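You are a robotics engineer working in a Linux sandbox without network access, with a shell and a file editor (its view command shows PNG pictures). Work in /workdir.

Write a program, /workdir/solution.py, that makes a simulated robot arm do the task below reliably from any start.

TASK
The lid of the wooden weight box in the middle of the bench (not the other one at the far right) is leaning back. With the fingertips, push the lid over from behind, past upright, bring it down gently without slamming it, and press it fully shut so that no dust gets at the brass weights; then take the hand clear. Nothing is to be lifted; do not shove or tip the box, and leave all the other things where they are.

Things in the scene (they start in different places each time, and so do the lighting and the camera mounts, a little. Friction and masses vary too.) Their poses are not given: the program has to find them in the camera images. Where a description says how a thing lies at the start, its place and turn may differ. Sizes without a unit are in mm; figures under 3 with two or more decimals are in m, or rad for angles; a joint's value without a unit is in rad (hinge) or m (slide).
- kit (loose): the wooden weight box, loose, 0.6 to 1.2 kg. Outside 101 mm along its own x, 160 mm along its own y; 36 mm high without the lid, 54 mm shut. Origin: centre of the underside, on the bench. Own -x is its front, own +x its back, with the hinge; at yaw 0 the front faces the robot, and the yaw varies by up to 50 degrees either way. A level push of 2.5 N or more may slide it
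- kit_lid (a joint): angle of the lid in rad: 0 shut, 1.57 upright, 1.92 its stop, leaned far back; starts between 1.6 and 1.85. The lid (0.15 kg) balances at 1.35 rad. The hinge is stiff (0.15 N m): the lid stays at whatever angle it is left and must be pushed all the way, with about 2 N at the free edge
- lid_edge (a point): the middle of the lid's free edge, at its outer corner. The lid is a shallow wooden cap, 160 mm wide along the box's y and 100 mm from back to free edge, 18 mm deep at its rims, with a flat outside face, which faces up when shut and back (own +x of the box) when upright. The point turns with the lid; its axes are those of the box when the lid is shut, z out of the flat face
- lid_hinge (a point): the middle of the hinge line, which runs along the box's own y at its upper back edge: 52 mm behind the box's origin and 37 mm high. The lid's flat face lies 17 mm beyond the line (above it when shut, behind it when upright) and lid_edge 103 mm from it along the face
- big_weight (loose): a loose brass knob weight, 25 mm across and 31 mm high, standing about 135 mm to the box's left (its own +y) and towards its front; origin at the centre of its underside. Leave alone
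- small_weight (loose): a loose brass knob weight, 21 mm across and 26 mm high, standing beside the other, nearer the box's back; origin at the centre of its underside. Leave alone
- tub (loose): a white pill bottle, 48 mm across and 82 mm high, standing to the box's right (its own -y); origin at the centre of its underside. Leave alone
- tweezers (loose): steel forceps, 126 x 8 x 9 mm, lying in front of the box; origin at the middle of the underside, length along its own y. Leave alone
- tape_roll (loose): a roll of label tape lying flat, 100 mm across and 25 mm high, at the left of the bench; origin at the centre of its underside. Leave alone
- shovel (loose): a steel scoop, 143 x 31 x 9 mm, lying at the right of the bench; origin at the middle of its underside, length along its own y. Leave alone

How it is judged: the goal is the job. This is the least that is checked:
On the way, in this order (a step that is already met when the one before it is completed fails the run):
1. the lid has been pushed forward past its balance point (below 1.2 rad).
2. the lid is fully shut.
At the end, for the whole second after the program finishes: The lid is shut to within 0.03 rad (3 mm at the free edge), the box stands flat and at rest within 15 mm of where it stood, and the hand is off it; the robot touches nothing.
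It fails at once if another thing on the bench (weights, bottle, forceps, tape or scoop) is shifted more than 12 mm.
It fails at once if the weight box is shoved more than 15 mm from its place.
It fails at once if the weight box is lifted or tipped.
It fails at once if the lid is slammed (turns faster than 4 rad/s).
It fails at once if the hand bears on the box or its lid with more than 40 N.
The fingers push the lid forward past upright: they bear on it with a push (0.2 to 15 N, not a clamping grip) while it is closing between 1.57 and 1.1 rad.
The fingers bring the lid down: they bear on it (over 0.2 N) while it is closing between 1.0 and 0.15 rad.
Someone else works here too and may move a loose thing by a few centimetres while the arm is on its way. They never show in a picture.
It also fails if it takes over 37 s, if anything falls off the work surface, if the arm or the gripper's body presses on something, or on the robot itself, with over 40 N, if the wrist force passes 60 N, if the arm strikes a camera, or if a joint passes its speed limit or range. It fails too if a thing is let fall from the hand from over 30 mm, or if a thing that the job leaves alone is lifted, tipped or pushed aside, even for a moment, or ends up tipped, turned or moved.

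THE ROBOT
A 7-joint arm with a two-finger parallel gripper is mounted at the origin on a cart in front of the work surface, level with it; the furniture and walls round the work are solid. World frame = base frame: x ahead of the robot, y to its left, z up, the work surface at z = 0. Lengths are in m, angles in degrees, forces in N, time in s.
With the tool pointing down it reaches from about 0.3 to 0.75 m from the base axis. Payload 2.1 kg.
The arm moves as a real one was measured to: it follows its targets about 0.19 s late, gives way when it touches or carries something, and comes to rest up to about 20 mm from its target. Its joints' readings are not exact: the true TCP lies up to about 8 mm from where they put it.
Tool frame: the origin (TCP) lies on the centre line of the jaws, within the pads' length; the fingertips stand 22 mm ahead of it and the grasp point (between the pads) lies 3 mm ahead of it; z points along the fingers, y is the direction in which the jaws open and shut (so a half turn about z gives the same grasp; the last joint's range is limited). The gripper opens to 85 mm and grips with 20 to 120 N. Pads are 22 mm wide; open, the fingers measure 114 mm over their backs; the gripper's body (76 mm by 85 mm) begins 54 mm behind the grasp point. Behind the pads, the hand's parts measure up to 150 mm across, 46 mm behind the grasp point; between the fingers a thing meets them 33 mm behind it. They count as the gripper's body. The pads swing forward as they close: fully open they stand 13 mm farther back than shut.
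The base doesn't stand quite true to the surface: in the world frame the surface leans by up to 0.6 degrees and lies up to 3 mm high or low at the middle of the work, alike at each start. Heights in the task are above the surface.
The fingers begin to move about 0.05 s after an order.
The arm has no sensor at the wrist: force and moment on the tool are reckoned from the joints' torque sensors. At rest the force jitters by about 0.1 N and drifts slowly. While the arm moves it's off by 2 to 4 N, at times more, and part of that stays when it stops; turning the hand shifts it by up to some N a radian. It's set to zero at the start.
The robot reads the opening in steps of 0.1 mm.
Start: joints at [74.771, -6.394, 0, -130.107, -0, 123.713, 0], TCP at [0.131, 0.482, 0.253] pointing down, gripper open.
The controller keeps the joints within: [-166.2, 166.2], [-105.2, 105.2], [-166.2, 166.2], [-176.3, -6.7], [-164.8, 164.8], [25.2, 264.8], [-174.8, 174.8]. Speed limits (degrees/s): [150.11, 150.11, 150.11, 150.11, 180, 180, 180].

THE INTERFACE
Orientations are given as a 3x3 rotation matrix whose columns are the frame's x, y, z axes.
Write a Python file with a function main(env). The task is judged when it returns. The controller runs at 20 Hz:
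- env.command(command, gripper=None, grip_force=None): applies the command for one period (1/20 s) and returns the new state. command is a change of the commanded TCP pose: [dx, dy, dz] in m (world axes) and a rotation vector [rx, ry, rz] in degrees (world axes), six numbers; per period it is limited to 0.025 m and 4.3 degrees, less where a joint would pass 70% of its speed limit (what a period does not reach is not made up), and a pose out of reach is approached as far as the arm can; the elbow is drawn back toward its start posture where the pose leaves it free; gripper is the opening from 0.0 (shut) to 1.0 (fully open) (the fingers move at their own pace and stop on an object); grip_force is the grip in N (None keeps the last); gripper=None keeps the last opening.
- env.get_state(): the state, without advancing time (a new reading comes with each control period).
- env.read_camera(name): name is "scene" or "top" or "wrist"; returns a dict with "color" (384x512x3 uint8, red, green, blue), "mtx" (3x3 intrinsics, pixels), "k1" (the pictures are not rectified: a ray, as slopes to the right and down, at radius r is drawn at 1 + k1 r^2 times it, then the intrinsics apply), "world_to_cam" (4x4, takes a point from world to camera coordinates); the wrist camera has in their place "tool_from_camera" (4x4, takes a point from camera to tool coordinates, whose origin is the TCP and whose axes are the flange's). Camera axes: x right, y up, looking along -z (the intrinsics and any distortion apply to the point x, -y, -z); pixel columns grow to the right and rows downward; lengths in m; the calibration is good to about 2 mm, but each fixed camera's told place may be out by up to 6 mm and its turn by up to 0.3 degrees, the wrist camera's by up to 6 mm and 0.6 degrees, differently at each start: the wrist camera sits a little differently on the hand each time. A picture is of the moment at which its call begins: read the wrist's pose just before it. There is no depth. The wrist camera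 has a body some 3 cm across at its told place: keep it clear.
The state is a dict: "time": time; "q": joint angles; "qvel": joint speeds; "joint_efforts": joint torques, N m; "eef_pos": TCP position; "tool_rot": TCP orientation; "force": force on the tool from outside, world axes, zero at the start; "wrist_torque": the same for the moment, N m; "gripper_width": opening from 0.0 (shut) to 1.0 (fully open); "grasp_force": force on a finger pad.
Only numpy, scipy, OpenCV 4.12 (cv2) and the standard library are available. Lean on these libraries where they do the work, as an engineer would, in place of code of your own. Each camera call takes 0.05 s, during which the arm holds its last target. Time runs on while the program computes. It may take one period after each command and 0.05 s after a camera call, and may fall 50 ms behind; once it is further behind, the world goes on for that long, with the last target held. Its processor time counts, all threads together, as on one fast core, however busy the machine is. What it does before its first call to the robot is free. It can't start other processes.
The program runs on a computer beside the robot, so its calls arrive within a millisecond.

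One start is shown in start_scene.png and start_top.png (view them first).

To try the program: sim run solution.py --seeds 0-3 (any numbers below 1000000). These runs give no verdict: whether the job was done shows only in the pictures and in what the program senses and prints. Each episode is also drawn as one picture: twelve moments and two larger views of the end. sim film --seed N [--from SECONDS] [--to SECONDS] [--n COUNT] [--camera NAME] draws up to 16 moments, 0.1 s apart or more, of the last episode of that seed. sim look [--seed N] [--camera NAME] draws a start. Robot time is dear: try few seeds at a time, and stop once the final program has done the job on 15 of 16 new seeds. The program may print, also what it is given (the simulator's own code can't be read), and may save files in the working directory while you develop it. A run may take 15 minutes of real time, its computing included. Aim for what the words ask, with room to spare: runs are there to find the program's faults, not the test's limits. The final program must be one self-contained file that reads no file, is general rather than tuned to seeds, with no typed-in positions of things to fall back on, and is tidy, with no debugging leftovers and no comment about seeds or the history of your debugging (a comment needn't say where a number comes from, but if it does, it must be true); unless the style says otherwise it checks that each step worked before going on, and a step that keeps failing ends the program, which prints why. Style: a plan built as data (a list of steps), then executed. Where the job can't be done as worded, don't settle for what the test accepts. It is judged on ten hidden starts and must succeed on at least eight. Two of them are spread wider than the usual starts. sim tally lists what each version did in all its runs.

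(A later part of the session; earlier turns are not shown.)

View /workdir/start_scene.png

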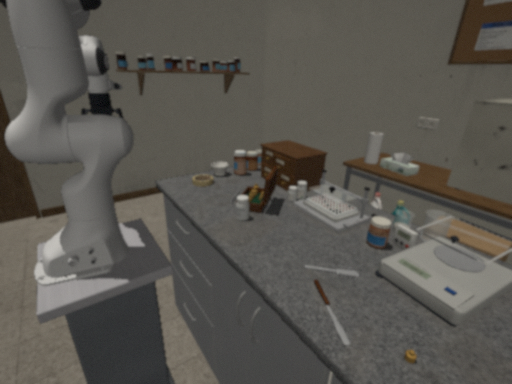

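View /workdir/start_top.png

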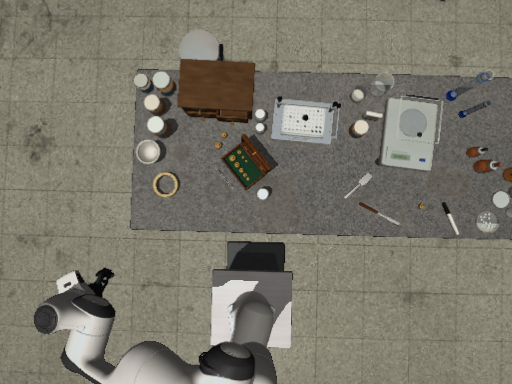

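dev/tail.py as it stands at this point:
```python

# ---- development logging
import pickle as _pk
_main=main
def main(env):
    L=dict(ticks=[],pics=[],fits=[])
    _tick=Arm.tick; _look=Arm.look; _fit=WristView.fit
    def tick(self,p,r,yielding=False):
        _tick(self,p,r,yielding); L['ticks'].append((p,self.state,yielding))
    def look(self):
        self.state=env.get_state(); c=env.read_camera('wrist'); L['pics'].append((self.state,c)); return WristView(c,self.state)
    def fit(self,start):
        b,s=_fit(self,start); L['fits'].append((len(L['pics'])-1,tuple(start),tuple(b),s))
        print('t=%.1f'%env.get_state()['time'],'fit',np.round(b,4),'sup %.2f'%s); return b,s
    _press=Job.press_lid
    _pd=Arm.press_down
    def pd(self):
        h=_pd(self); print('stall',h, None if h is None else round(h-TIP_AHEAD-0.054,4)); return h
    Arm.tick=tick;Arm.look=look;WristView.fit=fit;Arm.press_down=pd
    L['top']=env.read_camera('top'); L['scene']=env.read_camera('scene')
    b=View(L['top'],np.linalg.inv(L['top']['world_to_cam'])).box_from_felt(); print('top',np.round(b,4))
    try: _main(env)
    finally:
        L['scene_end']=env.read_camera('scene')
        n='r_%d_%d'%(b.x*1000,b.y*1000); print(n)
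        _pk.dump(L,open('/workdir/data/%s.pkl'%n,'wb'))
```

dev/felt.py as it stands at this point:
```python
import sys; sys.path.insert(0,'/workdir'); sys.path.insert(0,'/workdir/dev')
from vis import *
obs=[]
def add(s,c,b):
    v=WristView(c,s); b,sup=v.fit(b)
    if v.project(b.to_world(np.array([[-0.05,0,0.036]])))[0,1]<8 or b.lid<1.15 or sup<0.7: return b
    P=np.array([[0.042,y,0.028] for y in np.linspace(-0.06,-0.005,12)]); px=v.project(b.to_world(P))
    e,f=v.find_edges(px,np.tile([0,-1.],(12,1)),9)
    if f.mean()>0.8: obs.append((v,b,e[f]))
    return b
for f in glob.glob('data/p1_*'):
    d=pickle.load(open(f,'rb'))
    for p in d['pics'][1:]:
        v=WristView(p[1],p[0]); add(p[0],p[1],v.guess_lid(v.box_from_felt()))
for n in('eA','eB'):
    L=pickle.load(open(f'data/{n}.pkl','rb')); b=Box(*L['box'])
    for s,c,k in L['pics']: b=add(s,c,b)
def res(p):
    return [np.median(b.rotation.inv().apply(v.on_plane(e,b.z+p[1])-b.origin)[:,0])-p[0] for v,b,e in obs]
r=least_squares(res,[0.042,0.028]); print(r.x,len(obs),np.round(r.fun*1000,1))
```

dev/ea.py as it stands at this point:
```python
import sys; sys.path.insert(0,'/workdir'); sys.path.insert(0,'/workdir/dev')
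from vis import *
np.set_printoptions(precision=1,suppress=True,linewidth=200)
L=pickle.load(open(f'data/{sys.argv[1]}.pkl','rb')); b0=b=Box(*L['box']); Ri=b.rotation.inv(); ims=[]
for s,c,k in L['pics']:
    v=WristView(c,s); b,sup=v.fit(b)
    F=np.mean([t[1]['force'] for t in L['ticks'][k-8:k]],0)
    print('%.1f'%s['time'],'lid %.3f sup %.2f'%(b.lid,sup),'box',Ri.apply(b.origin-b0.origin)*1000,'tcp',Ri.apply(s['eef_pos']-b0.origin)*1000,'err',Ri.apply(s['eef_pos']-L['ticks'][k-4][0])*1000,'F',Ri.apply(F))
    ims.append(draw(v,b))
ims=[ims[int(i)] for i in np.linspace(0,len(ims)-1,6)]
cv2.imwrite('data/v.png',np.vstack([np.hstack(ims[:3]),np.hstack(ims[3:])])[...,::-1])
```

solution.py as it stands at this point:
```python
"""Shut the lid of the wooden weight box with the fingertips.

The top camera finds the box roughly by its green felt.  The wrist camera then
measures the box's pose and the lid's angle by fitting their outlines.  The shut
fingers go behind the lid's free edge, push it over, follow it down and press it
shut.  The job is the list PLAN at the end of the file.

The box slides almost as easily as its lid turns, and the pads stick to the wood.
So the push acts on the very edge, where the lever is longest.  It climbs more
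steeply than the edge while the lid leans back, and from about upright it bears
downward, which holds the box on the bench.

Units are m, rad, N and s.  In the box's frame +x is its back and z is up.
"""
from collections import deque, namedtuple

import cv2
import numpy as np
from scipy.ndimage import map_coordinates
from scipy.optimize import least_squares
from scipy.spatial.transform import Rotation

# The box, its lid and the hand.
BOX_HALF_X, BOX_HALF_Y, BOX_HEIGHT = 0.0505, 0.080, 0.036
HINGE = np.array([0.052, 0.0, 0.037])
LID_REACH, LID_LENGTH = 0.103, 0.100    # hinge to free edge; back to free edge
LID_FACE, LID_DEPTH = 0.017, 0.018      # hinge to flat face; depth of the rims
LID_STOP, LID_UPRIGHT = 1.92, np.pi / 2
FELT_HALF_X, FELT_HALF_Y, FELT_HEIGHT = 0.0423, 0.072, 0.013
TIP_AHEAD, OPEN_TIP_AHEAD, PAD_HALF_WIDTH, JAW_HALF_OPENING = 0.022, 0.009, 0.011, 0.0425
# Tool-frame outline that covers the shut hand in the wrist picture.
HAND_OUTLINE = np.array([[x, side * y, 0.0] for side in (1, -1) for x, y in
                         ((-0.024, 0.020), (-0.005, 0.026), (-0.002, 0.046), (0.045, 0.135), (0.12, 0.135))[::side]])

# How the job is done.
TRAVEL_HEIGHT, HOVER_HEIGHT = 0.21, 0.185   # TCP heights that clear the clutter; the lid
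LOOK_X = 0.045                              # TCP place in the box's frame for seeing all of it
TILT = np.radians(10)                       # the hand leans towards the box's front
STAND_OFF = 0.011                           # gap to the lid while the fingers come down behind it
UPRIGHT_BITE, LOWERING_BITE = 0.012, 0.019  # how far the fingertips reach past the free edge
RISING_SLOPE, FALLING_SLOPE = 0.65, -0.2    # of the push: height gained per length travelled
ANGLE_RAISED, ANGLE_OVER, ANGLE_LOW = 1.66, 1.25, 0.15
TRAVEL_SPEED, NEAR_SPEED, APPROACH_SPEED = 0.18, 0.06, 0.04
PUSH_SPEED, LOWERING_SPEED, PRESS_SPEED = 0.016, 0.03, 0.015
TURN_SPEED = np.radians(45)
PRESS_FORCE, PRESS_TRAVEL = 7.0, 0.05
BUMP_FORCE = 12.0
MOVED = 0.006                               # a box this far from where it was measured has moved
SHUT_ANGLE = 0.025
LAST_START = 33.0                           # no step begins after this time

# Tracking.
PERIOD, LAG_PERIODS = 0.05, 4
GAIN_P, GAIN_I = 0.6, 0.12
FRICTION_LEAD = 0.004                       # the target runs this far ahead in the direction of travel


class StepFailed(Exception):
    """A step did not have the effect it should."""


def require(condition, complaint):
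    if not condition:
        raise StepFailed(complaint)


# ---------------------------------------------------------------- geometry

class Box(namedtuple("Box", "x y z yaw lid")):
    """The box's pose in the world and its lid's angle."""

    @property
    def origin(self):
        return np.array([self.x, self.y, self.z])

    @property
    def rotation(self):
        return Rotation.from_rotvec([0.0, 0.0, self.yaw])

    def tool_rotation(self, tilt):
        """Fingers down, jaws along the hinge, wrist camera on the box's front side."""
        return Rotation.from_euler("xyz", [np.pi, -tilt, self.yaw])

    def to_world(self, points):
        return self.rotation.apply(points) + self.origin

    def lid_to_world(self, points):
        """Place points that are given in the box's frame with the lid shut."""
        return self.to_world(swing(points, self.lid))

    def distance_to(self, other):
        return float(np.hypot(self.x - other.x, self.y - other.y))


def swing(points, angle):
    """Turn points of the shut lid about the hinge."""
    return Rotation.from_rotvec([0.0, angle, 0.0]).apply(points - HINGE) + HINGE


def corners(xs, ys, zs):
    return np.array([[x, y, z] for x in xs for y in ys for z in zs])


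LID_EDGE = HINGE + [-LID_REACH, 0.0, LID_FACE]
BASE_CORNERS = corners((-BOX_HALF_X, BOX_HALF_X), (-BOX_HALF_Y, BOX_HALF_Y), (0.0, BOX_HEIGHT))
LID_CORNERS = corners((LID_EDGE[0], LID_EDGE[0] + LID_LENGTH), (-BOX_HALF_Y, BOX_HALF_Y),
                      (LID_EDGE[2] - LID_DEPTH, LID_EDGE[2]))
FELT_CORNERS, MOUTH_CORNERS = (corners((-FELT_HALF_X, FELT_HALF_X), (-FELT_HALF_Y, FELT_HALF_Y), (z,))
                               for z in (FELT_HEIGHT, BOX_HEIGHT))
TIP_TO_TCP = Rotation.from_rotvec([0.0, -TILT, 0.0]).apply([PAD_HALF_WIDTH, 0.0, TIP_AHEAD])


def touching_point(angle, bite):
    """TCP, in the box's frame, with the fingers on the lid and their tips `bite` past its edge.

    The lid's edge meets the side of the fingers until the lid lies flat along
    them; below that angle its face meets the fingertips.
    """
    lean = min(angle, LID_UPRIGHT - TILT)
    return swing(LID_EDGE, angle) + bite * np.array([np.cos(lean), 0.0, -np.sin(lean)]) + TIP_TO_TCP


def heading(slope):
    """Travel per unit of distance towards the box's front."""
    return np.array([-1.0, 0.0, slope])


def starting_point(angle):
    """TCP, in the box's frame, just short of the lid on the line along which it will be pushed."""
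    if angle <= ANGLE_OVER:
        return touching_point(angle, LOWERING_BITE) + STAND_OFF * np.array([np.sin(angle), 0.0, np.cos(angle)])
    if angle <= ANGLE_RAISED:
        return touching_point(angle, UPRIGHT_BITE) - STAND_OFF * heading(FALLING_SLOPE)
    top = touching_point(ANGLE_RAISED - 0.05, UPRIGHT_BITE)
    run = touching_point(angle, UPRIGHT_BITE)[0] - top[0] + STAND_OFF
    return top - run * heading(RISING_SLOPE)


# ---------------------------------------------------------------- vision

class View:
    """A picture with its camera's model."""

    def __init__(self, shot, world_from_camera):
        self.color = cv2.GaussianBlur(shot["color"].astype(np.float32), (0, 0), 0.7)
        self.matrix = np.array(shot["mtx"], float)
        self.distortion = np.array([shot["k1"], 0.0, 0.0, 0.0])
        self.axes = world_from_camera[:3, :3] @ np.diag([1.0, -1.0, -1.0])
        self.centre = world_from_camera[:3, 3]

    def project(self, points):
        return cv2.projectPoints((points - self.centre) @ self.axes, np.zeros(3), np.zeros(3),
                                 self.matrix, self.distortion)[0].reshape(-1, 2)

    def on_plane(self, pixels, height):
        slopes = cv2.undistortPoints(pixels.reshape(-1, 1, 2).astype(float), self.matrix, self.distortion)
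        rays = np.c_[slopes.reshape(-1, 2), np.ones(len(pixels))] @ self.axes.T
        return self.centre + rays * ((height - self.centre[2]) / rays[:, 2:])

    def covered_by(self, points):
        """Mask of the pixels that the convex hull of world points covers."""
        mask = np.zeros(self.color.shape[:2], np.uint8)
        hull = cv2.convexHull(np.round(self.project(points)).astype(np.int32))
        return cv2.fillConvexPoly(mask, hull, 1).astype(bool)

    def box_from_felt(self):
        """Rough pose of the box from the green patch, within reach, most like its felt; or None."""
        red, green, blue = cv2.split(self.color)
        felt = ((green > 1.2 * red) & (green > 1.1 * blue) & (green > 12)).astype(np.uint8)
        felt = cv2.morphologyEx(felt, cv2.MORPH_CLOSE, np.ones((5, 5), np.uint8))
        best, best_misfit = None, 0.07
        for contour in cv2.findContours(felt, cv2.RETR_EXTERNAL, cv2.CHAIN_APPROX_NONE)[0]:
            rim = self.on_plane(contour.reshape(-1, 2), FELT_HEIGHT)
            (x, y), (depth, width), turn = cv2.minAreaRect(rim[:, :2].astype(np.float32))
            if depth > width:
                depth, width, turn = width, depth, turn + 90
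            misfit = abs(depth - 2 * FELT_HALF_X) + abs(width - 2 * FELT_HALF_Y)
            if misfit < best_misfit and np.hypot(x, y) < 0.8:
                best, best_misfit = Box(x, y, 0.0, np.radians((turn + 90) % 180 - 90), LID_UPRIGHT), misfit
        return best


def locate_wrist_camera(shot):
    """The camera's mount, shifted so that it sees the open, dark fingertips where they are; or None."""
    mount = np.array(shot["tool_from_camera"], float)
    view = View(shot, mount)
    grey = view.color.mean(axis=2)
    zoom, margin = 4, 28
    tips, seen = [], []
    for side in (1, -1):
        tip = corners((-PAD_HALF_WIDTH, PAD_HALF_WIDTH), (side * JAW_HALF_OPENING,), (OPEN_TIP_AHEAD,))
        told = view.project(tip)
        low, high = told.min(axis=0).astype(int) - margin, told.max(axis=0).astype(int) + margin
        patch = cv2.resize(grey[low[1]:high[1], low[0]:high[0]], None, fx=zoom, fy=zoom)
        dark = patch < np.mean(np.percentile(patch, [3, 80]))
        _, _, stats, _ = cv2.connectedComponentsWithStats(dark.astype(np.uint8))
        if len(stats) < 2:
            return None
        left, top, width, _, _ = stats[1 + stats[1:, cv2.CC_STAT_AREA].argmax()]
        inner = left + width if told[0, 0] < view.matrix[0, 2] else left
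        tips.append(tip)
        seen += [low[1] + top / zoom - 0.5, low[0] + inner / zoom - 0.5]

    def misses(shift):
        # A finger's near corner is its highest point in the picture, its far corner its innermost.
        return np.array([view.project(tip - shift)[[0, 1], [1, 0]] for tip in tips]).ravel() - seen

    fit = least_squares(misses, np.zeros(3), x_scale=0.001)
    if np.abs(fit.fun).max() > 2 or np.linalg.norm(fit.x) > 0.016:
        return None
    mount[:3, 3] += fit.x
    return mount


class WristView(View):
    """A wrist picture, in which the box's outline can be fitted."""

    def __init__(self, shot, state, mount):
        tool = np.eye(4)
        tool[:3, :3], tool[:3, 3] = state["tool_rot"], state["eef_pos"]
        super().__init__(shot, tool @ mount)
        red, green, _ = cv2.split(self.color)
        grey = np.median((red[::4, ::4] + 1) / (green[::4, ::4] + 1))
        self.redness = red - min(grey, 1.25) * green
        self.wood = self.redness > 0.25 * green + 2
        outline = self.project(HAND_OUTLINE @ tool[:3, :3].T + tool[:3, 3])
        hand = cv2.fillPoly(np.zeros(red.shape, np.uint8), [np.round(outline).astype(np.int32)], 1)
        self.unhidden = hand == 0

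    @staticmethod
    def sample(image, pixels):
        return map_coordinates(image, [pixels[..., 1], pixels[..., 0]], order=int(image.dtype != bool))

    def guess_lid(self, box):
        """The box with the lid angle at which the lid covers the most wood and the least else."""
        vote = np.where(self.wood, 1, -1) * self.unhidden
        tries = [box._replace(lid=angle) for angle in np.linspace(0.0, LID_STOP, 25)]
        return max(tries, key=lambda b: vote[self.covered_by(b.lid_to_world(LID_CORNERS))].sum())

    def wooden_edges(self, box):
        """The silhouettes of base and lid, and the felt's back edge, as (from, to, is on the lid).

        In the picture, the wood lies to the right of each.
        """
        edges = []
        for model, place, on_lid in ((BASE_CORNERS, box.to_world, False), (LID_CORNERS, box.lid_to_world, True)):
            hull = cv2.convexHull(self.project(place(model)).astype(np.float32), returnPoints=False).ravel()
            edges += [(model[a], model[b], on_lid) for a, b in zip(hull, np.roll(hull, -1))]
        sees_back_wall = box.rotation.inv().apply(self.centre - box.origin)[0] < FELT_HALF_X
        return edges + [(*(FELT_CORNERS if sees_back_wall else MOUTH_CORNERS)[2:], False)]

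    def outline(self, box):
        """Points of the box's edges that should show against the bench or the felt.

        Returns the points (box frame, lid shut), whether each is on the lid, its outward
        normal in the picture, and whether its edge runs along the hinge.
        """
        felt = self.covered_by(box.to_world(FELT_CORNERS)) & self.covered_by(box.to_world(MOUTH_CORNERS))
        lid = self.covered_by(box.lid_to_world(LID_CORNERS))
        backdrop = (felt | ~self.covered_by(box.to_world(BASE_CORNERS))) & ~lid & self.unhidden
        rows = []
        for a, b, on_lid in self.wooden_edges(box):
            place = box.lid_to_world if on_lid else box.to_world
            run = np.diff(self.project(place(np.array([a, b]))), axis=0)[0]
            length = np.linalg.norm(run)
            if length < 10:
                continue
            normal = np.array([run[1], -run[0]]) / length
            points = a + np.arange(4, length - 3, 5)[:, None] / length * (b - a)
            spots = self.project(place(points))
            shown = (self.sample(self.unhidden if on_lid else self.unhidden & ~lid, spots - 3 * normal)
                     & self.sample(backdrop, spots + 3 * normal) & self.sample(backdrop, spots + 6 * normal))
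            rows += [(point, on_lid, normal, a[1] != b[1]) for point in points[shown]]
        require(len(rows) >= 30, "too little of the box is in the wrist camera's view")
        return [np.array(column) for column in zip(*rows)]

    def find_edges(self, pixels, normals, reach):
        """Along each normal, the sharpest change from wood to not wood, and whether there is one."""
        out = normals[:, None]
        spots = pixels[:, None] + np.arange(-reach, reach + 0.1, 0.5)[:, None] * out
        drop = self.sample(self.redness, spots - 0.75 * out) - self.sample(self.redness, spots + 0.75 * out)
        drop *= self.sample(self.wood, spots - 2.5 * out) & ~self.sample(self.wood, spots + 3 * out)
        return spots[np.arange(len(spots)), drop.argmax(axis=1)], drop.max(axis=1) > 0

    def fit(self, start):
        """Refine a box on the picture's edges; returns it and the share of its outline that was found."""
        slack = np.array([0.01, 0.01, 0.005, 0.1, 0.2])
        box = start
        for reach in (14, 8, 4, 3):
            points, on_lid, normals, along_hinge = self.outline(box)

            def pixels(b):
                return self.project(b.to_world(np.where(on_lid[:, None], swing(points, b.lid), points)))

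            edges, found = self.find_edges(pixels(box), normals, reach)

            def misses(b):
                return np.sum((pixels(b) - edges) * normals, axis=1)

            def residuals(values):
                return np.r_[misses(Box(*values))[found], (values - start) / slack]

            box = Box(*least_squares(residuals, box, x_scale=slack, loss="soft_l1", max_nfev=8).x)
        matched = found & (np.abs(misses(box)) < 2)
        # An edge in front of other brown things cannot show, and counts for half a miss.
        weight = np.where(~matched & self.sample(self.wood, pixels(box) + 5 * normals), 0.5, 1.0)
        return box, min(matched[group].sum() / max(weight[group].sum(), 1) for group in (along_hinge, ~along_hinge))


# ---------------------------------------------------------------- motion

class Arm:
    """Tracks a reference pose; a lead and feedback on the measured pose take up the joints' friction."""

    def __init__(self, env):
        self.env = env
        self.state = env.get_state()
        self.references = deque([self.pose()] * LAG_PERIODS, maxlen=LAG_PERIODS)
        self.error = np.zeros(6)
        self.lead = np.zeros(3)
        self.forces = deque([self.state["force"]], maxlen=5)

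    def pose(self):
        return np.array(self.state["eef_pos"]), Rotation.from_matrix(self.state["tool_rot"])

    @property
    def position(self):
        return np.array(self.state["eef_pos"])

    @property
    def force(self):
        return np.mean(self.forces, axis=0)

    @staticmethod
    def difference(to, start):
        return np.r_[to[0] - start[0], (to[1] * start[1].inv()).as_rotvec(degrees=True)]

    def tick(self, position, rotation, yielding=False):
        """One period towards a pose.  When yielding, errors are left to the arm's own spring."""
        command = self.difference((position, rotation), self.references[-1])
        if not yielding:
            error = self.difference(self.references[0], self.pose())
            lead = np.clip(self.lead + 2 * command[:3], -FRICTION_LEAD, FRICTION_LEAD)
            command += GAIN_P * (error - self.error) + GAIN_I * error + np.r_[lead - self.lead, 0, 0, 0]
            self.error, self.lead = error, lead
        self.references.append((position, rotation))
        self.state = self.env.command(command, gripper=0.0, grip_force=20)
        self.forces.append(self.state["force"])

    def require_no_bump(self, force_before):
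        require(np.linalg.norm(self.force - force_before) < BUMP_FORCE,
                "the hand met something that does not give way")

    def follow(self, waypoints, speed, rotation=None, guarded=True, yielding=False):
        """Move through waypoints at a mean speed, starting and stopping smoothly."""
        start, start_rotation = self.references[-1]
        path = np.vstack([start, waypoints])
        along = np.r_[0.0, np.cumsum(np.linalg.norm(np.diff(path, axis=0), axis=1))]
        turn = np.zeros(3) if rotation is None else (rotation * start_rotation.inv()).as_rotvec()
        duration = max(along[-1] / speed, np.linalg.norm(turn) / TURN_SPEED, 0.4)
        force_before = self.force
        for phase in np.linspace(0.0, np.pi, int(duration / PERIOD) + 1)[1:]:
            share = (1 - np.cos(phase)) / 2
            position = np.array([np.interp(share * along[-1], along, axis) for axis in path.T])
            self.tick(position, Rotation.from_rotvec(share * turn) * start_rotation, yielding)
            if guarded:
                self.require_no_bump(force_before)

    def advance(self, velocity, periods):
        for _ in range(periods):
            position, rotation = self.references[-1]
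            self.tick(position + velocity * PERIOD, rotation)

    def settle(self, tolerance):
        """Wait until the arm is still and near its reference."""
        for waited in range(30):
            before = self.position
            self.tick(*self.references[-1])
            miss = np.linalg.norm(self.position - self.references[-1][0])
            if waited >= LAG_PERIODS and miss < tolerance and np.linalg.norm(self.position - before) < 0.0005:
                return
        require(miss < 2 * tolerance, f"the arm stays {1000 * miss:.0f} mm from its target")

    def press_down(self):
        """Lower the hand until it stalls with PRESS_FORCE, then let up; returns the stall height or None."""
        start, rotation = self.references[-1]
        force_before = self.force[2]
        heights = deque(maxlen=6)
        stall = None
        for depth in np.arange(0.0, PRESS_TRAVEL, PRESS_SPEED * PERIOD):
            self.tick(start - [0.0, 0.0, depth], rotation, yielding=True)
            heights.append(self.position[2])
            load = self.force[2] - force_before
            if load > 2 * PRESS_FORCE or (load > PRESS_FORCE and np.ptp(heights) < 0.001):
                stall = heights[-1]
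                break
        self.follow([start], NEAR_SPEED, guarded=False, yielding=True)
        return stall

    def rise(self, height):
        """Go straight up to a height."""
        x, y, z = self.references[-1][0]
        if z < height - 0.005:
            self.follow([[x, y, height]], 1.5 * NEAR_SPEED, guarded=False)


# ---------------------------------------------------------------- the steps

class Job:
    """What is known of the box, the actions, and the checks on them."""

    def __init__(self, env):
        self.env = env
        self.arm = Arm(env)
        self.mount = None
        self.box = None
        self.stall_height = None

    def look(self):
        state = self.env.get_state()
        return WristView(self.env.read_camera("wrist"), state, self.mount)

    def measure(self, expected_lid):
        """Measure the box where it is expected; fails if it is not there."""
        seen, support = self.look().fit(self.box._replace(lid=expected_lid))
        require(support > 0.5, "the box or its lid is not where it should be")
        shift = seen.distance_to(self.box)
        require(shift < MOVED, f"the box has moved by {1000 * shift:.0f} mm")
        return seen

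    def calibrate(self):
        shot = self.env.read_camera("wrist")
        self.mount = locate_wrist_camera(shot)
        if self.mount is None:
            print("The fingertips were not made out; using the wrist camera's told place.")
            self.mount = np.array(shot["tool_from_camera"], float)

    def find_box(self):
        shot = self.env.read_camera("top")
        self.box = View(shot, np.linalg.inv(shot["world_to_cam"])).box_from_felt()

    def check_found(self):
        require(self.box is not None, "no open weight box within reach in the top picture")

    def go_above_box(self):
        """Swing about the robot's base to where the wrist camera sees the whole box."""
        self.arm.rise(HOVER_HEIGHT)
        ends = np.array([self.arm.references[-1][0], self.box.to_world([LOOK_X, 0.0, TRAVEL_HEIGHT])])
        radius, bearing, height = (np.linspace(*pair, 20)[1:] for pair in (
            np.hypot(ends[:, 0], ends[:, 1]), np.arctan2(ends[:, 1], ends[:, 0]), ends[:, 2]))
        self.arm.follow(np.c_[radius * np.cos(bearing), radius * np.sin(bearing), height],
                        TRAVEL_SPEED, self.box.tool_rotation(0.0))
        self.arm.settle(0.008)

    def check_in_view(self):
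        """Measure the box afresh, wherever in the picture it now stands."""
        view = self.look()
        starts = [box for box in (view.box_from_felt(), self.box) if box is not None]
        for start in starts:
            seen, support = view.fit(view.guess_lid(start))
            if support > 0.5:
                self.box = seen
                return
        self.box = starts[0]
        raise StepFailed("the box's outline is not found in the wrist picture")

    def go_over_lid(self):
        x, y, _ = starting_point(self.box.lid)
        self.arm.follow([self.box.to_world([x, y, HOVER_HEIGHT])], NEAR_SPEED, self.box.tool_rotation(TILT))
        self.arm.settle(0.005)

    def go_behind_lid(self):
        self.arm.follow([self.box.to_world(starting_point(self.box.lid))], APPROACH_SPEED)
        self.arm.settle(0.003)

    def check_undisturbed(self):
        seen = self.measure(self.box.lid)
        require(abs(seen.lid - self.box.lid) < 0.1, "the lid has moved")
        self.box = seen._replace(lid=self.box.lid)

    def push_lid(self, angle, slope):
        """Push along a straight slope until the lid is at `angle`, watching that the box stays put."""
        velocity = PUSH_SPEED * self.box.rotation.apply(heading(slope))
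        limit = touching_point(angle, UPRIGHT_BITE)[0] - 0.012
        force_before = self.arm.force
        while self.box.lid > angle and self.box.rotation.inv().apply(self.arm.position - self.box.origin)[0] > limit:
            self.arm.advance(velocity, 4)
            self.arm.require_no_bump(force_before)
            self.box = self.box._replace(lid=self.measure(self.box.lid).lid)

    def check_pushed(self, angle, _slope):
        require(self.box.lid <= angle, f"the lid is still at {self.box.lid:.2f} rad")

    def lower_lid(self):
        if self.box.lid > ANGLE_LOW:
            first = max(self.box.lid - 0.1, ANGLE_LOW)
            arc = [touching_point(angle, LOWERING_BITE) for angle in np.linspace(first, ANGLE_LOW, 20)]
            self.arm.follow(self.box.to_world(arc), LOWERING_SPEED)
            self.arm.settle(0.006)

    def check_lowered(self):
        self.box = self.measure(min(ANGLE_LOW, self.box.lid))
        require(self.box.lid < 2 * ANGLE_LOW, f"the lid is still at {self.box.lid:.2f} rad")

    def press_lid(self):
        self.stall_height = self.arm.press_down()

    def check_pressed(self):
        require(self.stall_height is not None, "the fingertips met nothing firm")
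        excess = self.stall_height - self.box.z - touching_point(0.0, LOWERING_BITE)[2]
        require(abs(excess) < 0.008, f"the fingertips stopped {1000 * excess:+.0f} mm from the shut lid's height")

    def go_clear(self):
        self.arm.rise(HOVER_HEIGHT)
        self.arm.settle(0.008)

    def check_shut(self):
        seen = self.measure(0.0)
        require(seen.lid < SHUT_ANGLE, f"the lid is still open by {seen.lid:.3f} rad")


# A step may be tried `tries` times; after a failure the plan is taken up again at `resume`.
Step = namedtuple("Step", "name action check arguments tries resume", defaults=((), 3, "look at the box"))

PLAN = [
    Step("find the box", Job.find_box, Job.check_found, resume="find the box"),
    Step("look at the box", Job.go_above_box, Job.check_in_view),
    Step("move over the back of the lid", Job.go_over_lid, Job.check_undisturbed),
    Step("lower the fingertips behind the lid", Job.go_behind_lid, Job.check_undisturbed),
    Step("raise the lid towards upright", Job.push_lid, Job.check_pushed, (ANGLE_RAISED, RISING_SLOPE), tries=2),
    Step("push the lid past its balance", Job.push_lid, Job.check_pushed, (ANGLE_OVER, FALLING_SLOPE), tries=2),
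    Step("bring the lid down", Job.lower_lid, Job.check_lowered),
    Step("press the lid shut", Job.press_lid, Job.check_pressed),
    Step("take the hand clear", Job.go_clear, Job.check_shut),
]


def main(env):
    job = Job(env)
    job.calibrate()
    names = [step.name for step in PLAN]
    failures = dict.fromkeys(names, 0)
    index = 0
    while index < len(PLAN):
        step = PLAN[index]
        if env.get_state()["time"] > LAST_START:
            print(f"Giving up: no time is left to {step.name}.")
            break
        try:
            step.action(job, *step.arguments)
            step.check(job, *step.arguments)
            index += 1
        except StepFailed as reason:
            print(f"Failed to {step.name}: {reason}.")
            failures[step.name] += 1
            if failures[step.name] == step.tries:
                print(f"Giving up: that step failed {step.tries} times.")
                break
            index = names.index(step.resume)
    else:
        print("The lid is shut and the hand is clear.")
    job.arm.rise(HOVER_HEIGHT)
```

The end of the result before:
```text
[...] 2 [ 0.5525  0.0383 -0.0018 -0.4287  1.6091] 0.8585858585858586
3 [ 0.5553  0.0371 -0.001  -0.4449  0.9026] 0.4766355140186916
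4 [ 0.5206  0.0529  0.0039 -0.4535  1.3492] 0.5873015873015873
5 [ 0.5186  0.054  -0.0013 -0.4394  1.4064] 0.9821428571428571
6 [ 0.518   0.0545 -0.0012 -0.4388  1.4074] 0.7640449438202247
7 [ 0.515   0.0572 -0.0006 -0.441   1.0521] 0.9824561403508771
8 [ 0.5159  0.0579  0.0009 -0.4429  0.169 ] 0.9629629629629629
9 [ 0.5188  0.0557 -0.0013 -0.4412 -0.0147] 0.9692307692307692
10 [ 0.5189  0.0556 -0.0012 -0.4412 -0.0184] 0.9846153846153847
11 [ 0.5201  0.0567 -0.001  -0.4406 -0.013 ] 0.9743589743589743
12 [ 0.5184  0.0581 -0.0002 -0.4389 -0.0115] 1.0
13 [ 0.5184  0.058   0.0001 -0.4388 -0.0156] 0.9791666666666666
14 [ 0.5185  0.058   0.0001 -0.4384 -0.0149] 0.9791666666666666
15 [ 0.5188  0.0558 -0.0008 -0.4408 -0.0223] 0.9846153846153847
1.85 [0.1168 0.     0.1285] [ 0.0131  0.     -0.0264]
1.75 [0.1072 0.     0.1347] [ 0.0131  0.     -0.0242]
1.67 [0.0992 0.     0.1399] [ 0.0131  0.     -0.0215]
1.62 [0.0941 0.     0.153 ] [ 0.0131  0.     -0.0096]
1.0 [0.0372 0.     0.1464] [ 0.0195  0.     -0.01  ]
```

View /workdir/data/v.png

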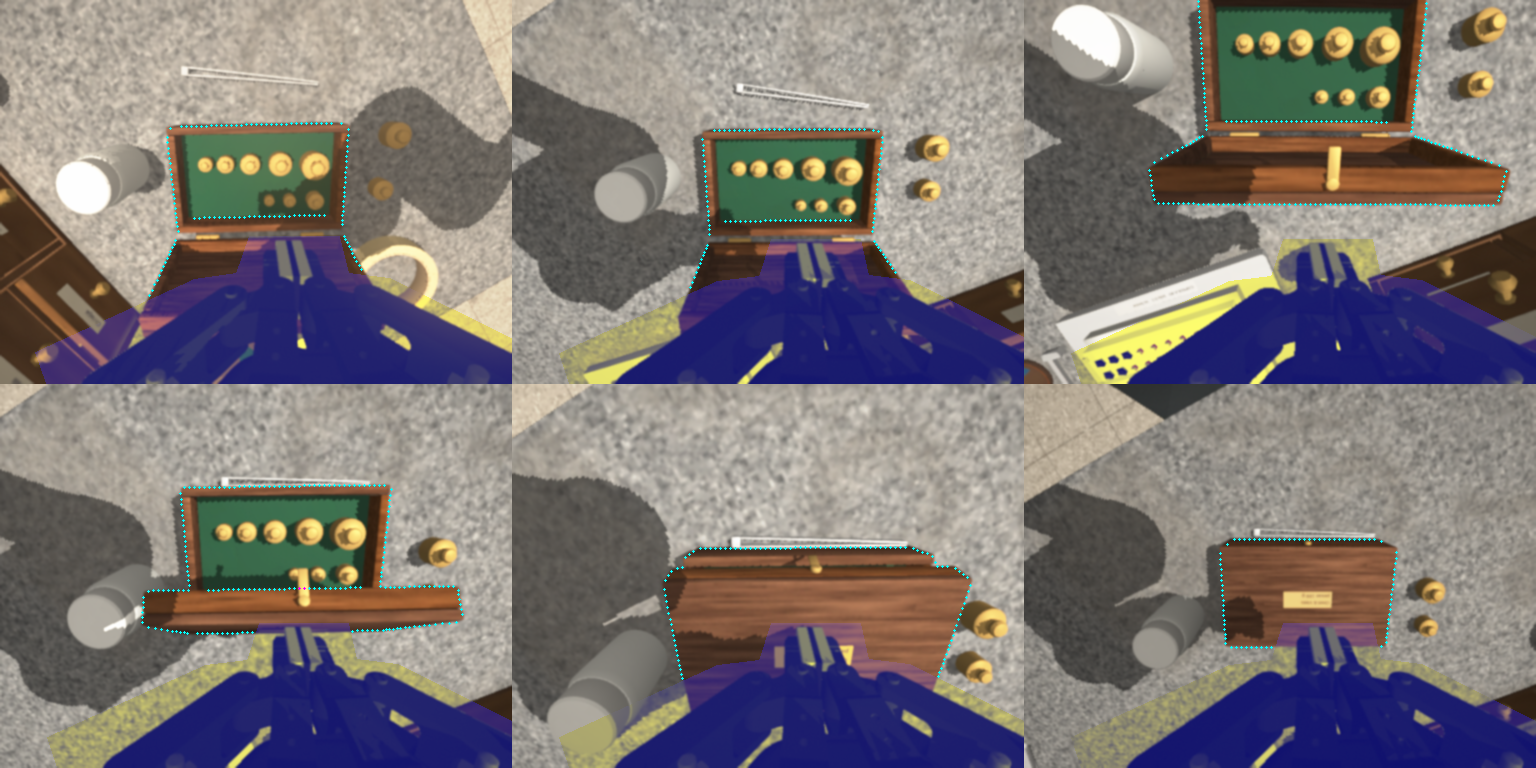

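```bash
cd /workdir; sed -i 's/= 0.022, 0.009, 0.011, 0.0425/= 0.022, 0.005, 0.011, 0.0425/' solution.py
cat > dev/tail.py <<'E'

# ---- development logging
import pickle as _pk
_main=main
def main(env):
    np.set_printoptions(suppress=True,linewidth=200)
    L=dict(ticks=[],pics=[],fits=[])
    _tick=Arm.tick; _fit=WristView.fit; _pd=Job.press_lid
    def tick(self,p,r,yielding=False):
        _tick(self,p,r,yielding); L['ticks'].append((p,self.state,yielding))
    def look(self):
        s=env.get_state(); c=env.read_camera('wrist'); L['pics'].append((s,c)); L['mount']=self.mount; return WristView(c,s,self.mount)
    def fit(self,start):
        b,s=_fit(self,start); L['fits'].append((len(L['pics'])-1,tuple(start),tuple(b),s)); return b,s
    def pd(self):
        _pd(self); h=self.stall_height; L['stall']=None if h is None else h-self.box.z-touching_point(0,LOWERING_BITE)[2]
    Arm.tick=tick;Job.look=look;WristView.fit=fit;Job.press_lid=pd
    L['top']=env.read_camera('top')
    b=View(L['top'],np.linalg.inv(L['top']['world_to_cam'])).box_from_felt()
    try: _main(env)
    finally:
        n='s_%d_%d'%(b.x*1000,b.y*1000); F=[Box(*f[2]) for f in L['fits']]; f0=F[0]
        d=np.array([f0.rotation.inv().apply(f.origin-f0.origin) for f in F])*1000
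        print(n,'yaw %.0f lid0 %.2f top-vs-wrist %.0f'%(np.degrees(f0.yaw),f0.lid,1000*f0.distance_to(b)),'cal',np.round((L['mount']-L['pics'][0][1]['tool_from_camera'])[:3,3]*1000,1),'maxshift %.1f'%np.hypot(d[:,0],d[:,1]).max(),'end',d[-1].round(1),'dyaw %.1f'%np.degrees(F[-1].yaw-f0.yaw),'lid end %.3f'%F[-1].lid,'minsup %.2f'%min(f[3] for f in L['fits']),'stall',L.get('stall') and round(L['stall']*1000,1))
        _pk.dump(L,open('/workdir/data/%s.pkl'%n,'wb'))
E
cat > dev/fl.py <<'E'
import sys; sys.path.insert(0,'/workdir')
import pickle
from solution import *
np.set_printoptions(precision=1,suppress=True,linewidth=200)
for n in sys.argv[1:]:
  L=pickle.load(open(f'data/{n}.pkl','rb')); b0=Box(*L['fits'][0][2]); Ri=b0.rotation.inv(); print(n)
  tt=np.array([t[1]['time'] for t in L['ticks']])
  for k,(i,st,b,sup) in enumerate(L['fits']):
    s=L['pics'][i][0]; b=Box(*b); j=np.searchsorted(tt,s['time']+1e-6)
    F=np.mean([t[1]['force'] for t in L['ticks'][j-4:j]],0)
    tip=b.rotation.inv().apply(s['eef_pos']-b.origin)-TIP_TO_TCP-swing(LID_EDGE,b.lid); le=min(b.lid,LID_UPRIGHT-TILT)
    print(k,'%.1f'%s['time'],'lid %.3f sup %.2f'%(b.lid,sup),'box',Ri.apply(b.origin-b0.origin)*1000,'bite %.1f gap %.1f'%(1000*tip@[np.cos(le),0,-np.sin(le)],1000*tip@[np.sin(le),0,np.cos(le)]),'err',Ri.apply(s['eef_pos']-L['ticks'][j-4][0])*1000,'F',Ri.apply(F))
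E
cat solution.py dev/tail.py > dev/logged.py; sim run dev/logged.py --seeds 2-3; python3 dev/fl.py $(ls data | grep ^s_ | sed s/.pkl//)
```

```text
seed 2: ran (18.9 s)
  peaks (forces smoothed over 0.04 s; joint_speed as a share of its limit): {'wrist_N': 8.58, 'joint_speed': 0.14}
  printed:
    The lid is shut and the hand is clear.
    s_550_43 yaw -25 lid0 1.62 top-vs-wrist 5 cal [-7.  -0.6 -1.2] maxshift 5.0 end [-1.1  2.2  0.6] dyaw -0.3 lid end -0.005 minsup 0.73 stall None
seed 3: ran (19.05 s)
  peaks (forces smoothed over 0.04 s; joint_speed as a share of its limit): {'wrist_N': 7.99, 'joint_speed': 0.14}
  printed:
    The lid is shut and the hand is clear.
    s_524_36 yaw 8 lid0 1.62 top-vs-wrist 9 cal [-1.8 -1.4  2.5] maxshift 4.7 end [1.1 2.2 1.8] dyaw -0.2 lid end -0.010 minsup 0.68 stall None
seed 2 drawn, picture: /workdir/pics/film_12_2.png
seed 3 drawn, picture: /workdir/pics/film_12_3.png
2 run
s_524_36
0 4.2 lid 1.617 sup 0.92 box [0. 0. 0.] bite -52.3 gap -34.7 err [ 1.1  0.9 -0.7] F [-1.1 -1.7 -1.3]
1 5.5 lid 1.605 sup 0.91 box [ 0.1  0.4 -0.7] bite -18.5 gap 20.7 err [ 2.9  1.2 -1. ] F [ 0.3 -2.6 -1.9]
2 7.8 lid 1.606 sup 0.90 box [-0.2  0.9 -0.2] bite 14.0 gap 15.0 err [ 2.8 -0.1 -0.8] F [-0.1 -2.4 -2. ]
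3 8.0 lid 1.607 sup 0.91 box [-0.2  1.  -0.1] bite 13.5 gap 12.7 err [ 1.3 -0.3 -0.5] F [ 0.1 -1.9 -2.1]
4 8.2 lid 1.608 sup 0.89 box [-0.1  1.1 -0. ] bite 12.6 gap 3.3 err [-4.7 -0.4 -0.5] F [-0.  -2.1 -2.8]
5 8.5 lid 1.610 sup 0.88 box [-0.1  1.2 -0. ] bite 11.0 gap 0.5 err [-4.4 -0.7  1.2] F [-0.5 -2.6 -2.1]
6 8.8 lid 1.609 sup 0.91 box [-0.1  1.2  0.1] bite 12.7 gap -0.9 err [-2.3 -1.4  0.1] F [ 0.1 -0.8 -2.5]
7 9.0 lid 1.609 sup 0.90 box [-0.2  1.3  0.1] bite 12.8 gap -1.2 err [ 0.5 -1.4  0.5] F [ 1.3 -0.8 -2.1]
8 9.2 lid 1.588 sup 0.88 box [-0.2  1.3 -0.1] bite 12.7 gap -1.3 err [ 1.4 -1.4  1.5] F [ 1.  -1.6 -1. ]
9 9.5 lid 1.553 sup 0.92 box [-0.1  1.4 -0.2] bite 12.7 gap -1.3 err [ 1.1 -1.3  2.6] F [ 1.1 -1.7 -0.7]
10 9.8 lid 1.524 sup 0.93 box [-0.1  1.4 -0.1] bite 13.0 gap -1.2 err [ 1.4 -1.3  3.5] F [ 1.9 -1.6  1.1]
11 10.0 lid 1.484 sup 0.77 box [-0.9  1.6  0.3] bite 16.2 gap -1.1 err [ 0.4 -1.6  1.8] F [ 2.  -1.4  1.4]
12 10.2 lid 1.442 sup 0.76 box [-0.9  1.7  0.4] bite 19.1 gap -1.0 err [-0.1 -1.8 -0.1] F [ 1.5 -2.5  0.3]
13 10.5 lid 1.412 sup 0.77 box [-0.8  1.8  0.4] bite 19.3 gap -0.9 err [ 0.1 -1.6  0.5] F [ 0.2 -1.8 -0.3]
14 10.8 lid 1.386 sup 0.73 box [-0.9  1.9  0.3] bite 19.2 gap -0.6 err [ 0.8 -1.5  1.1] F [ 1.9 -2.4 -0.5]
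15 11.0 lid 1.344 sup 0.75 box [-0.9  1.9  0.5] bite 19.7 gap -0.6 err [ 0.7 -1.4  1.5] F [ 1.6 -2.2  1.5]
16 11.2 lid 1.290 sup 0.73 box [-0.9  2.1  0.7] bite 21.5 gap -0.4 err [ 0.  -0.7  0.4] F [ 1.8 -2.9  0.4]
17 11.5 lid 1.249 sup 0.68 box [-0.9  2.2  0.9] bite 22.2 gap -0.4 err [ 0.1 -0.5  0.2] F [ 0.7 -1.9 -0.3]
18 14.8 lid 0.107 sup 0.98 box [-0.1  4.7  1.6] bite 16.9 gap 0.9 err [-3.1  0.  -0.5] F [-2.  -1.2 -1.9]
19 17.7 lid -0.010 sup 1.00 box [1.1 2.2 1.8] bite 21.4 gap 111.9 err [-1.1  0.9  6.5] F [ 0.3 -1.8 -1.5]
s_550_43
0 4.4 lid 1.622 sup 1.00 box [0. 0. 0.] bite -50.1 gap -32.1 err [ 0.4  1.9 -0.9] F [ 0.8 -0.5  0.9]
1 5.7 lid 1.618 sup 0.95 box [-0.8  0.3 -0.3] bite -16.8 gap 21.1 err [ 3.6  1.2 -2.5] F [-1.4 -1.9  0.1]
2 7.1 lid 1.621 sup 0.92 box [-1.2  0.5 -0.3] bite 14.6 gap 11.1 err [-0.1  0.2 -2.8] F [-1.2 -2.2  0.3]
3 7.3 lid 1.622 sup 0.94 box [-1.3  0.6 -0.2] bite 14.3 gap 11.5 err [ 1.   1.  -2.1] F [-3.3 -2.   0.4]
4 7.6 lid 1.621 sup 0.93 box [-1.2  0.6 -0.1] bite 13.7 gap 8.8 err [ 1.4  3.5 -1.4] F [-1.7 -2.1 -0.4]
5 7.8 lid 1.622 sup 0.93 box [-1.2  0.7 -0.2] bite 12.5 gap 2.6 err [-1.6  3.1 -0.7] F [-0.8 -1.4 -1.3]
6 8.1 lid 1.623 sup 0.93 box [-1.1  0.8 -0.2] bite 11.9 gap -0.1 err [-0.9  1.   0.1] F [-0.3 -1.9  0.5]
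7 8.3 lid 1.623 sup 0.92 box [-1.2  0.8 -0.2] bite 11.9 gap -0.6 err [1.7 0.9 0.6] F [-0.1 -1.6 -0.1]
8 8.6 lid 1.602 sup 0.92 box [-1.4  0.8 -0.2] bite 11.9 gap -0.7 err [2.5 1.  1.6] F [ 2.2 -2.1 -0. ]
9 8.8 lid 1.561 sup 0.91 box [-1.3  0.9 -0.3] bite 12.0 gap -0.7 err [1.6 1.  2.9] F [ 2.2 -2.2  1.3]
10 9.1 lid 1.536 sup 0.95 box [-2.   0.9  0.1] bite 12.8 gap -0.6 err [1.7 1.  3.5] F [ 1.7 -0.8  2.4]
11 9.3 lid 1.484 sup 0.90 box [-1.9  1.   0.3] bite 17.2 gap -0.5 err [0.4 0.5 0.6] F [ 1.1 -1.8  1.9]
12 9.6 lid 1.448 sup 0.85 box [-1.9  1.1  0.4] bite 18.9 gap -0.4 err [ 0.3  0.3 -0.1] F [ 0.4 -2.8  2.5]
13 9.8 lid 1.414 sup 0.89 box [-1.9  1.2  0.5] bite 19.0 gap -0.2 err [0.1 0.4 0.6] F [ 0.3 -1.5  2. ]
14 10.1 lid 1.388 sup 0.85 box [-2.   1.2  0.5] bite 19.1 gap -0.1 err [0.9 0.4 1.2] F [ 1.4 -1.7  1.3]
15 10.3 lid 1.342 sup 0.73 box [-2.   1.3  0.8] bite 20.3 gap 0.1 err [0.5 0.3 1. ] F [ 1.4 -1.8  1.6]
16 10.6 lid 1.296 sup 0.73 box [-2.   1.4  0.8] bite 21.5 gap 0.0 err [0.1 0.2 0.2] F [ 0.9 -2.4  1.8]
17 10.8 lid 1.255 sup 0.75 box [-1.9  1.4  0.9] bite 21.8 gap -0.1 err [0.1 0.2 0.4] F [ 1.7 -1.6  2.4]
18 11.1 lid 1.211 sup 0.76 box [-1.5  1.5  0.9] bite 21.7 gap -0.2 err [-0.1  0.3  0.5] F [ 1.8 -2.1  2.2]
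19 14.3 lid 0.123 sup 1.00 box [-4.5  2.1  1.8] bite 20.0 gap -0.3 err [-3.1 -1.  -0.6] F [-0.6 -1.2  0.5]
20 17.6 lid -0.005 sup 1.00 box [-1.1  2.2  0.6] bite 22.2 gap 111.1 err [-0.7 -0.3  6.7] F [-0.5 -1.5 -1.7]
```

```bash
cd /workdir; python3 - <<'E'
s=open('solution.py').read()
s=s.replace('''MOVED = 0.006                               # a box this far from where it was measured has moved
''','''MOVED, SLID = 0.010, 0.005                  # shift of the box that fails a step; that stops a push
''')
s=s.replace('''    def measure(self, expected_lid):''','''    def measure(self, expected_lid, tolerance=MOVED):''').replace("require(shift < MOVED,","require(shift < tolerance,")
s=s.replace('''        force_before = self.arm.force
        while self.box.lid > angle and self.box.rotation.inv().apply(self.arm.position - self.box.origin)[0] > limit:
            self.arm.advance(velocity, 4)
            self.arm.require_no_bump(force_before)
            self.box = self.box._replace(lid=self.measure(self.box.lid).lid)
''','''        force_before = self.arm.force
        seen = self.box
        while seen.lid > angle and seen.from_world(self.arm.position)[0] > limit:
            self.arm.advance(velocity, 4)
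            self.arm.require_no_bump(force_before)
            seen = self.measure(seen.lid, SLID)
        self.box = seen
''')
s=s.replace('''    def lid_to_world(self''','''    def from_world(self, points):
        return self.rotation.inv().apply(points - self.origin)

    def lid_to_world(self''').replace("box.rotation.inv().apply(self.centre - box.origin)[0]","box.from_world(self.centre)[0]")
open('solution.py','w').write(s)
t=open('dev/tail.py').read()
t=t.replace("_pd=Job.press_lid","_pd=Arm.press_down").replace("_pd(self); h=self.stall_height; L['stall']=None if h is None else h-self.box.z-touching_point(0,LOWERING_BITE)[2]","h=_pd(self); L['stall']=None if h is None else h-L['fits'][-1][2][2]-touching_point(0,LOWERING_BITE)[2]; return h").replace("Job.press_lid=pd","Arm.press_down=pd")
open('dev/tail.py','w').write(t)
E
cat > dev/open_tail.py <<'E'

def open_more(j):
    b=j.box;a=j.arm
    op=lambda t: swing(np.array([-0.051,0.03,0.036]),t)+[-0.011,0,0.008]
    a.follow([b.to_world(op(b.lid)+[-0.012,0,0.04]),b.to_world(op(b.lid)+[-0.012,0,0])],0.06); a.settle(0.005)
    a.follow(b.to_world([op(t) for t in np.linspace(b.lid,1.83,8)]),0.025); a.settle(0.005)
PLAN[2:2]=[Step('open',open_more,lambda j:None),Step('look2',Job.go_above_box,Job.check_in_view)]
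PLAN[4:]=[s._replace(resume='look2') for s in PLAN[4:]]
E
rm data/s_*; cat solution.py dev/open_tail.py dev/tail.py > dev/worst.py; sim run dev/worst.py --seeds 2; python3 dev/fl.py s_550_43
```

```text
seed 2: ran (26.6 s)
  peaks (forces smoothed over 0.04 s; joint_speed as a share of its limit): {'wrist_N': 8.58, 'joint_speed': 0.16}
  printed:
    The lid is shut and the hand is clear.
    s_550_43 yaw -25 lid0 1.62 top-vs-wrist 5 cal [-7.  -0.6 -1.2] maxshift 8.6 end [3.6 7.7 0.6] dyaw 0.5 lid end -0.005 minsup 0.73 stall -1.3
seed 2 drawn, picture: /workdir/pics/film_13_2.png
1 run
s_550_43
0 4.4 lid 1.622 sup 1.00 box [0. 0. 0.] bite -50.1 gap -32.1 err [ 0.4  1.9 -0.9] F [ 0.8 -0.5  0.9]
1 9.6 lid 1.844 sup 1.00 box [4.5 2.8 0.3] bite -66.5 gap -56.0 err [-3.9 -0.8  1.2] F [-1.5 -3.   0.4]
2 11.2 lid 1.828 sup 0.95 box [ 3.6  2.7 -0.3] bite -24.0 gap 24.4 err [ 4.3  1.5 -1.9] F [-1.4 -1.4  0.3]
3 12.9 lid 1.834 sup 0.88 box [2.6 3.1 0.2] bite 31.3 gap 9.9 err [ 0.  -0.3 -1.8] F [-1.6 -2.7  0.1]
4 13.2 lid 1.834 sup 0.87 box [2.5 3.1 0.3] bite 31.3 gap 10.0 err [ 0.9 -0.2 -2.2] F [-1.2 -2.3 -0.2]
5 13.4 lid 1.833 sup 0.92 box [2.5 3.1 0.4] bite 28.8 gap 7.9 err [ 1.5  1.5 -2.1] F [-0.9 -2.6 -0.3]
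6 13.7 lid 1.834 sup 0.92 box [2.6 3.1 0.2] bite 20.3 gap 4.8 err [0.3 3.  3.4] F [-0.2 -0.9 -0.7]
7 13.9 lid 1.836 sup 0.87 box [2.6 3.3 0.3] bite 20.4 gap 0.3 err [-0.6  1.4  0.5] F [ 0.1 -1.6 -0.6]
8 14.2 lid 1.834 sup 0.89 box [2.7 3.3 0.2] bite 19.5 gap -0.3 err [ 1.7  1.  -0.8] F [ 0.6 -0.8 -1.7]
9 14.4 lid 1.812 sup 0.87 box [2.6 3.3 0.3] bite 17.9 gap -0.5 err [ 2.2  0.8 -0.3] F [ 0.6 -1.1 -1.2]
10 14.7 lid 1.760 sup 0.86 box [2.8 3.4 0.1] bite 17.7 gap -0.2 err [ 0.8  0.8 -0.3] F [ 1.3 -1.  -1.5]
11 14.9 lid 1.732 sup 0.91 box [3.  3.4 0. ] bite 16.3 gap -0.3 err [ 1.1  0.6 -0.1] F [ 0.5 -1.6 -2.1]
12 15.2 lid 1.700 sup 0.93 box [ 3.1  3.5 -0.1] bite 15.2 gap -0.3 err [ 1.1  0.5 -0.2] F [-0.8 -1.4 -1.2]
13 15.4 lid 1.671 sup 0.93 box [ 3.   3.5 -0.2] bite 14.0 gap -0.4 err [ 0.9  0.5 -0.4] F [ 1.4 -0.9 -0.7]
14 15.7 lid 1.645 sup 0.89 box [ 3.   3.6 -0.2] bite 12.3 gap -0.5 err [ 1.1  0.4 -0.1] F [ 0.1 -1.5 -0.7]
15 15.9 lid 1.610 sup 0.89 box [ 3.3  3.7 -0.2] bite 11.6 gap -0.5 err [ 0.9  0.4 -0. ] F [-0.5 -0.7 -0.8]
16 16.2 lid 1.580 sup 0.92 box [ 3.3  3.7 -0.3] bite 11.6 gap -0.6 err [0.9 0.5 1.1] F [ 1.  -1.4  0.6]
17 16.4 lid 1.555 sup 0.93 box [2.6 3.7 0. ] bite 12.0 gap -0.6 err [1.  0.5 2. ] F [ 1.9 -0.8  0.5]
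18 16.7 lid 1.517 sup 0.94 box [2.5 3.7 0.1] bite 12.9 gap -0.5 err [0.4 0.3 2.4] F [ 1.4 -1.1  2.5]
19 16.9 lid 1.464 sup 0.86 box [2.5 3.8 0.3] bite 17.6 gap -0.3 err [-1.  -0.8 -1. ] F [ 1. -2.  2.]
20 17.2 lid 1.440 sup 0.91 box [2.4 3.9 0.3] bite 19.4 gap -0.5 err [-0.2 -1.  -1.9] F [ 0.4 -1.7  0.7]
21 17.4 lid 1.408 sup 0.87 box [2.4 4.  0.4] bite 19.5 gap -0.2 err [-0.  -0.9 -1.2] F [ 0.7 -1.7  1. ]
22 17.7 lid 1.376 sup 0.84 box [2.4 4.1 0.6] bite 19.7 gap 0.1 err [ 0.5 -0.9 -0.6] F [ 1.7 -2.2  1.6]
23 17.9 lid 1.336 sup 0.81 box [2.3 4.2 0.7] bite 19.9 gap -0.0 err [ 0.2 -0.8 -0. ] F [ 0.6 -2.7  2.3]
24 18.2 lid 1.294 sup 0.74 box [2.3 4.2 0.8] bite 20.4 gap 0.0 err [ 0.  -0.7  0.1] F [ 1.2 -1.8  3.3]
25 18.4 lid 1.250 sup 0.73 box [2.5 4.3 0.9] bite 21.0 gap -0.1 err [-0.1 -0.4 -0.2] F [-0.  -1.8  3.1]
26 18.7 lid 1.209 sup 0.73 box [2.9 4.4 0.9] bite 21.0 gap -0.2 err [-0.1 -0.3 -0.1] F [ 0.5 -2.4  2. ]
27 21.9 lid 0.135 sup 1.00 box [0.3 7.8 1.8] bite 18.2 gap -0.4 err [-3.9  0.1 -0.6] F [-0.4 -2.8  0.2]
28 25.2 lid -0.005 sup 1.00 box [3.6 7.7 0.6] bite 21.8 gap 111.4 err [-0.6 -0.3  6.9] F [-0.5 -1.3 -1. ]
```

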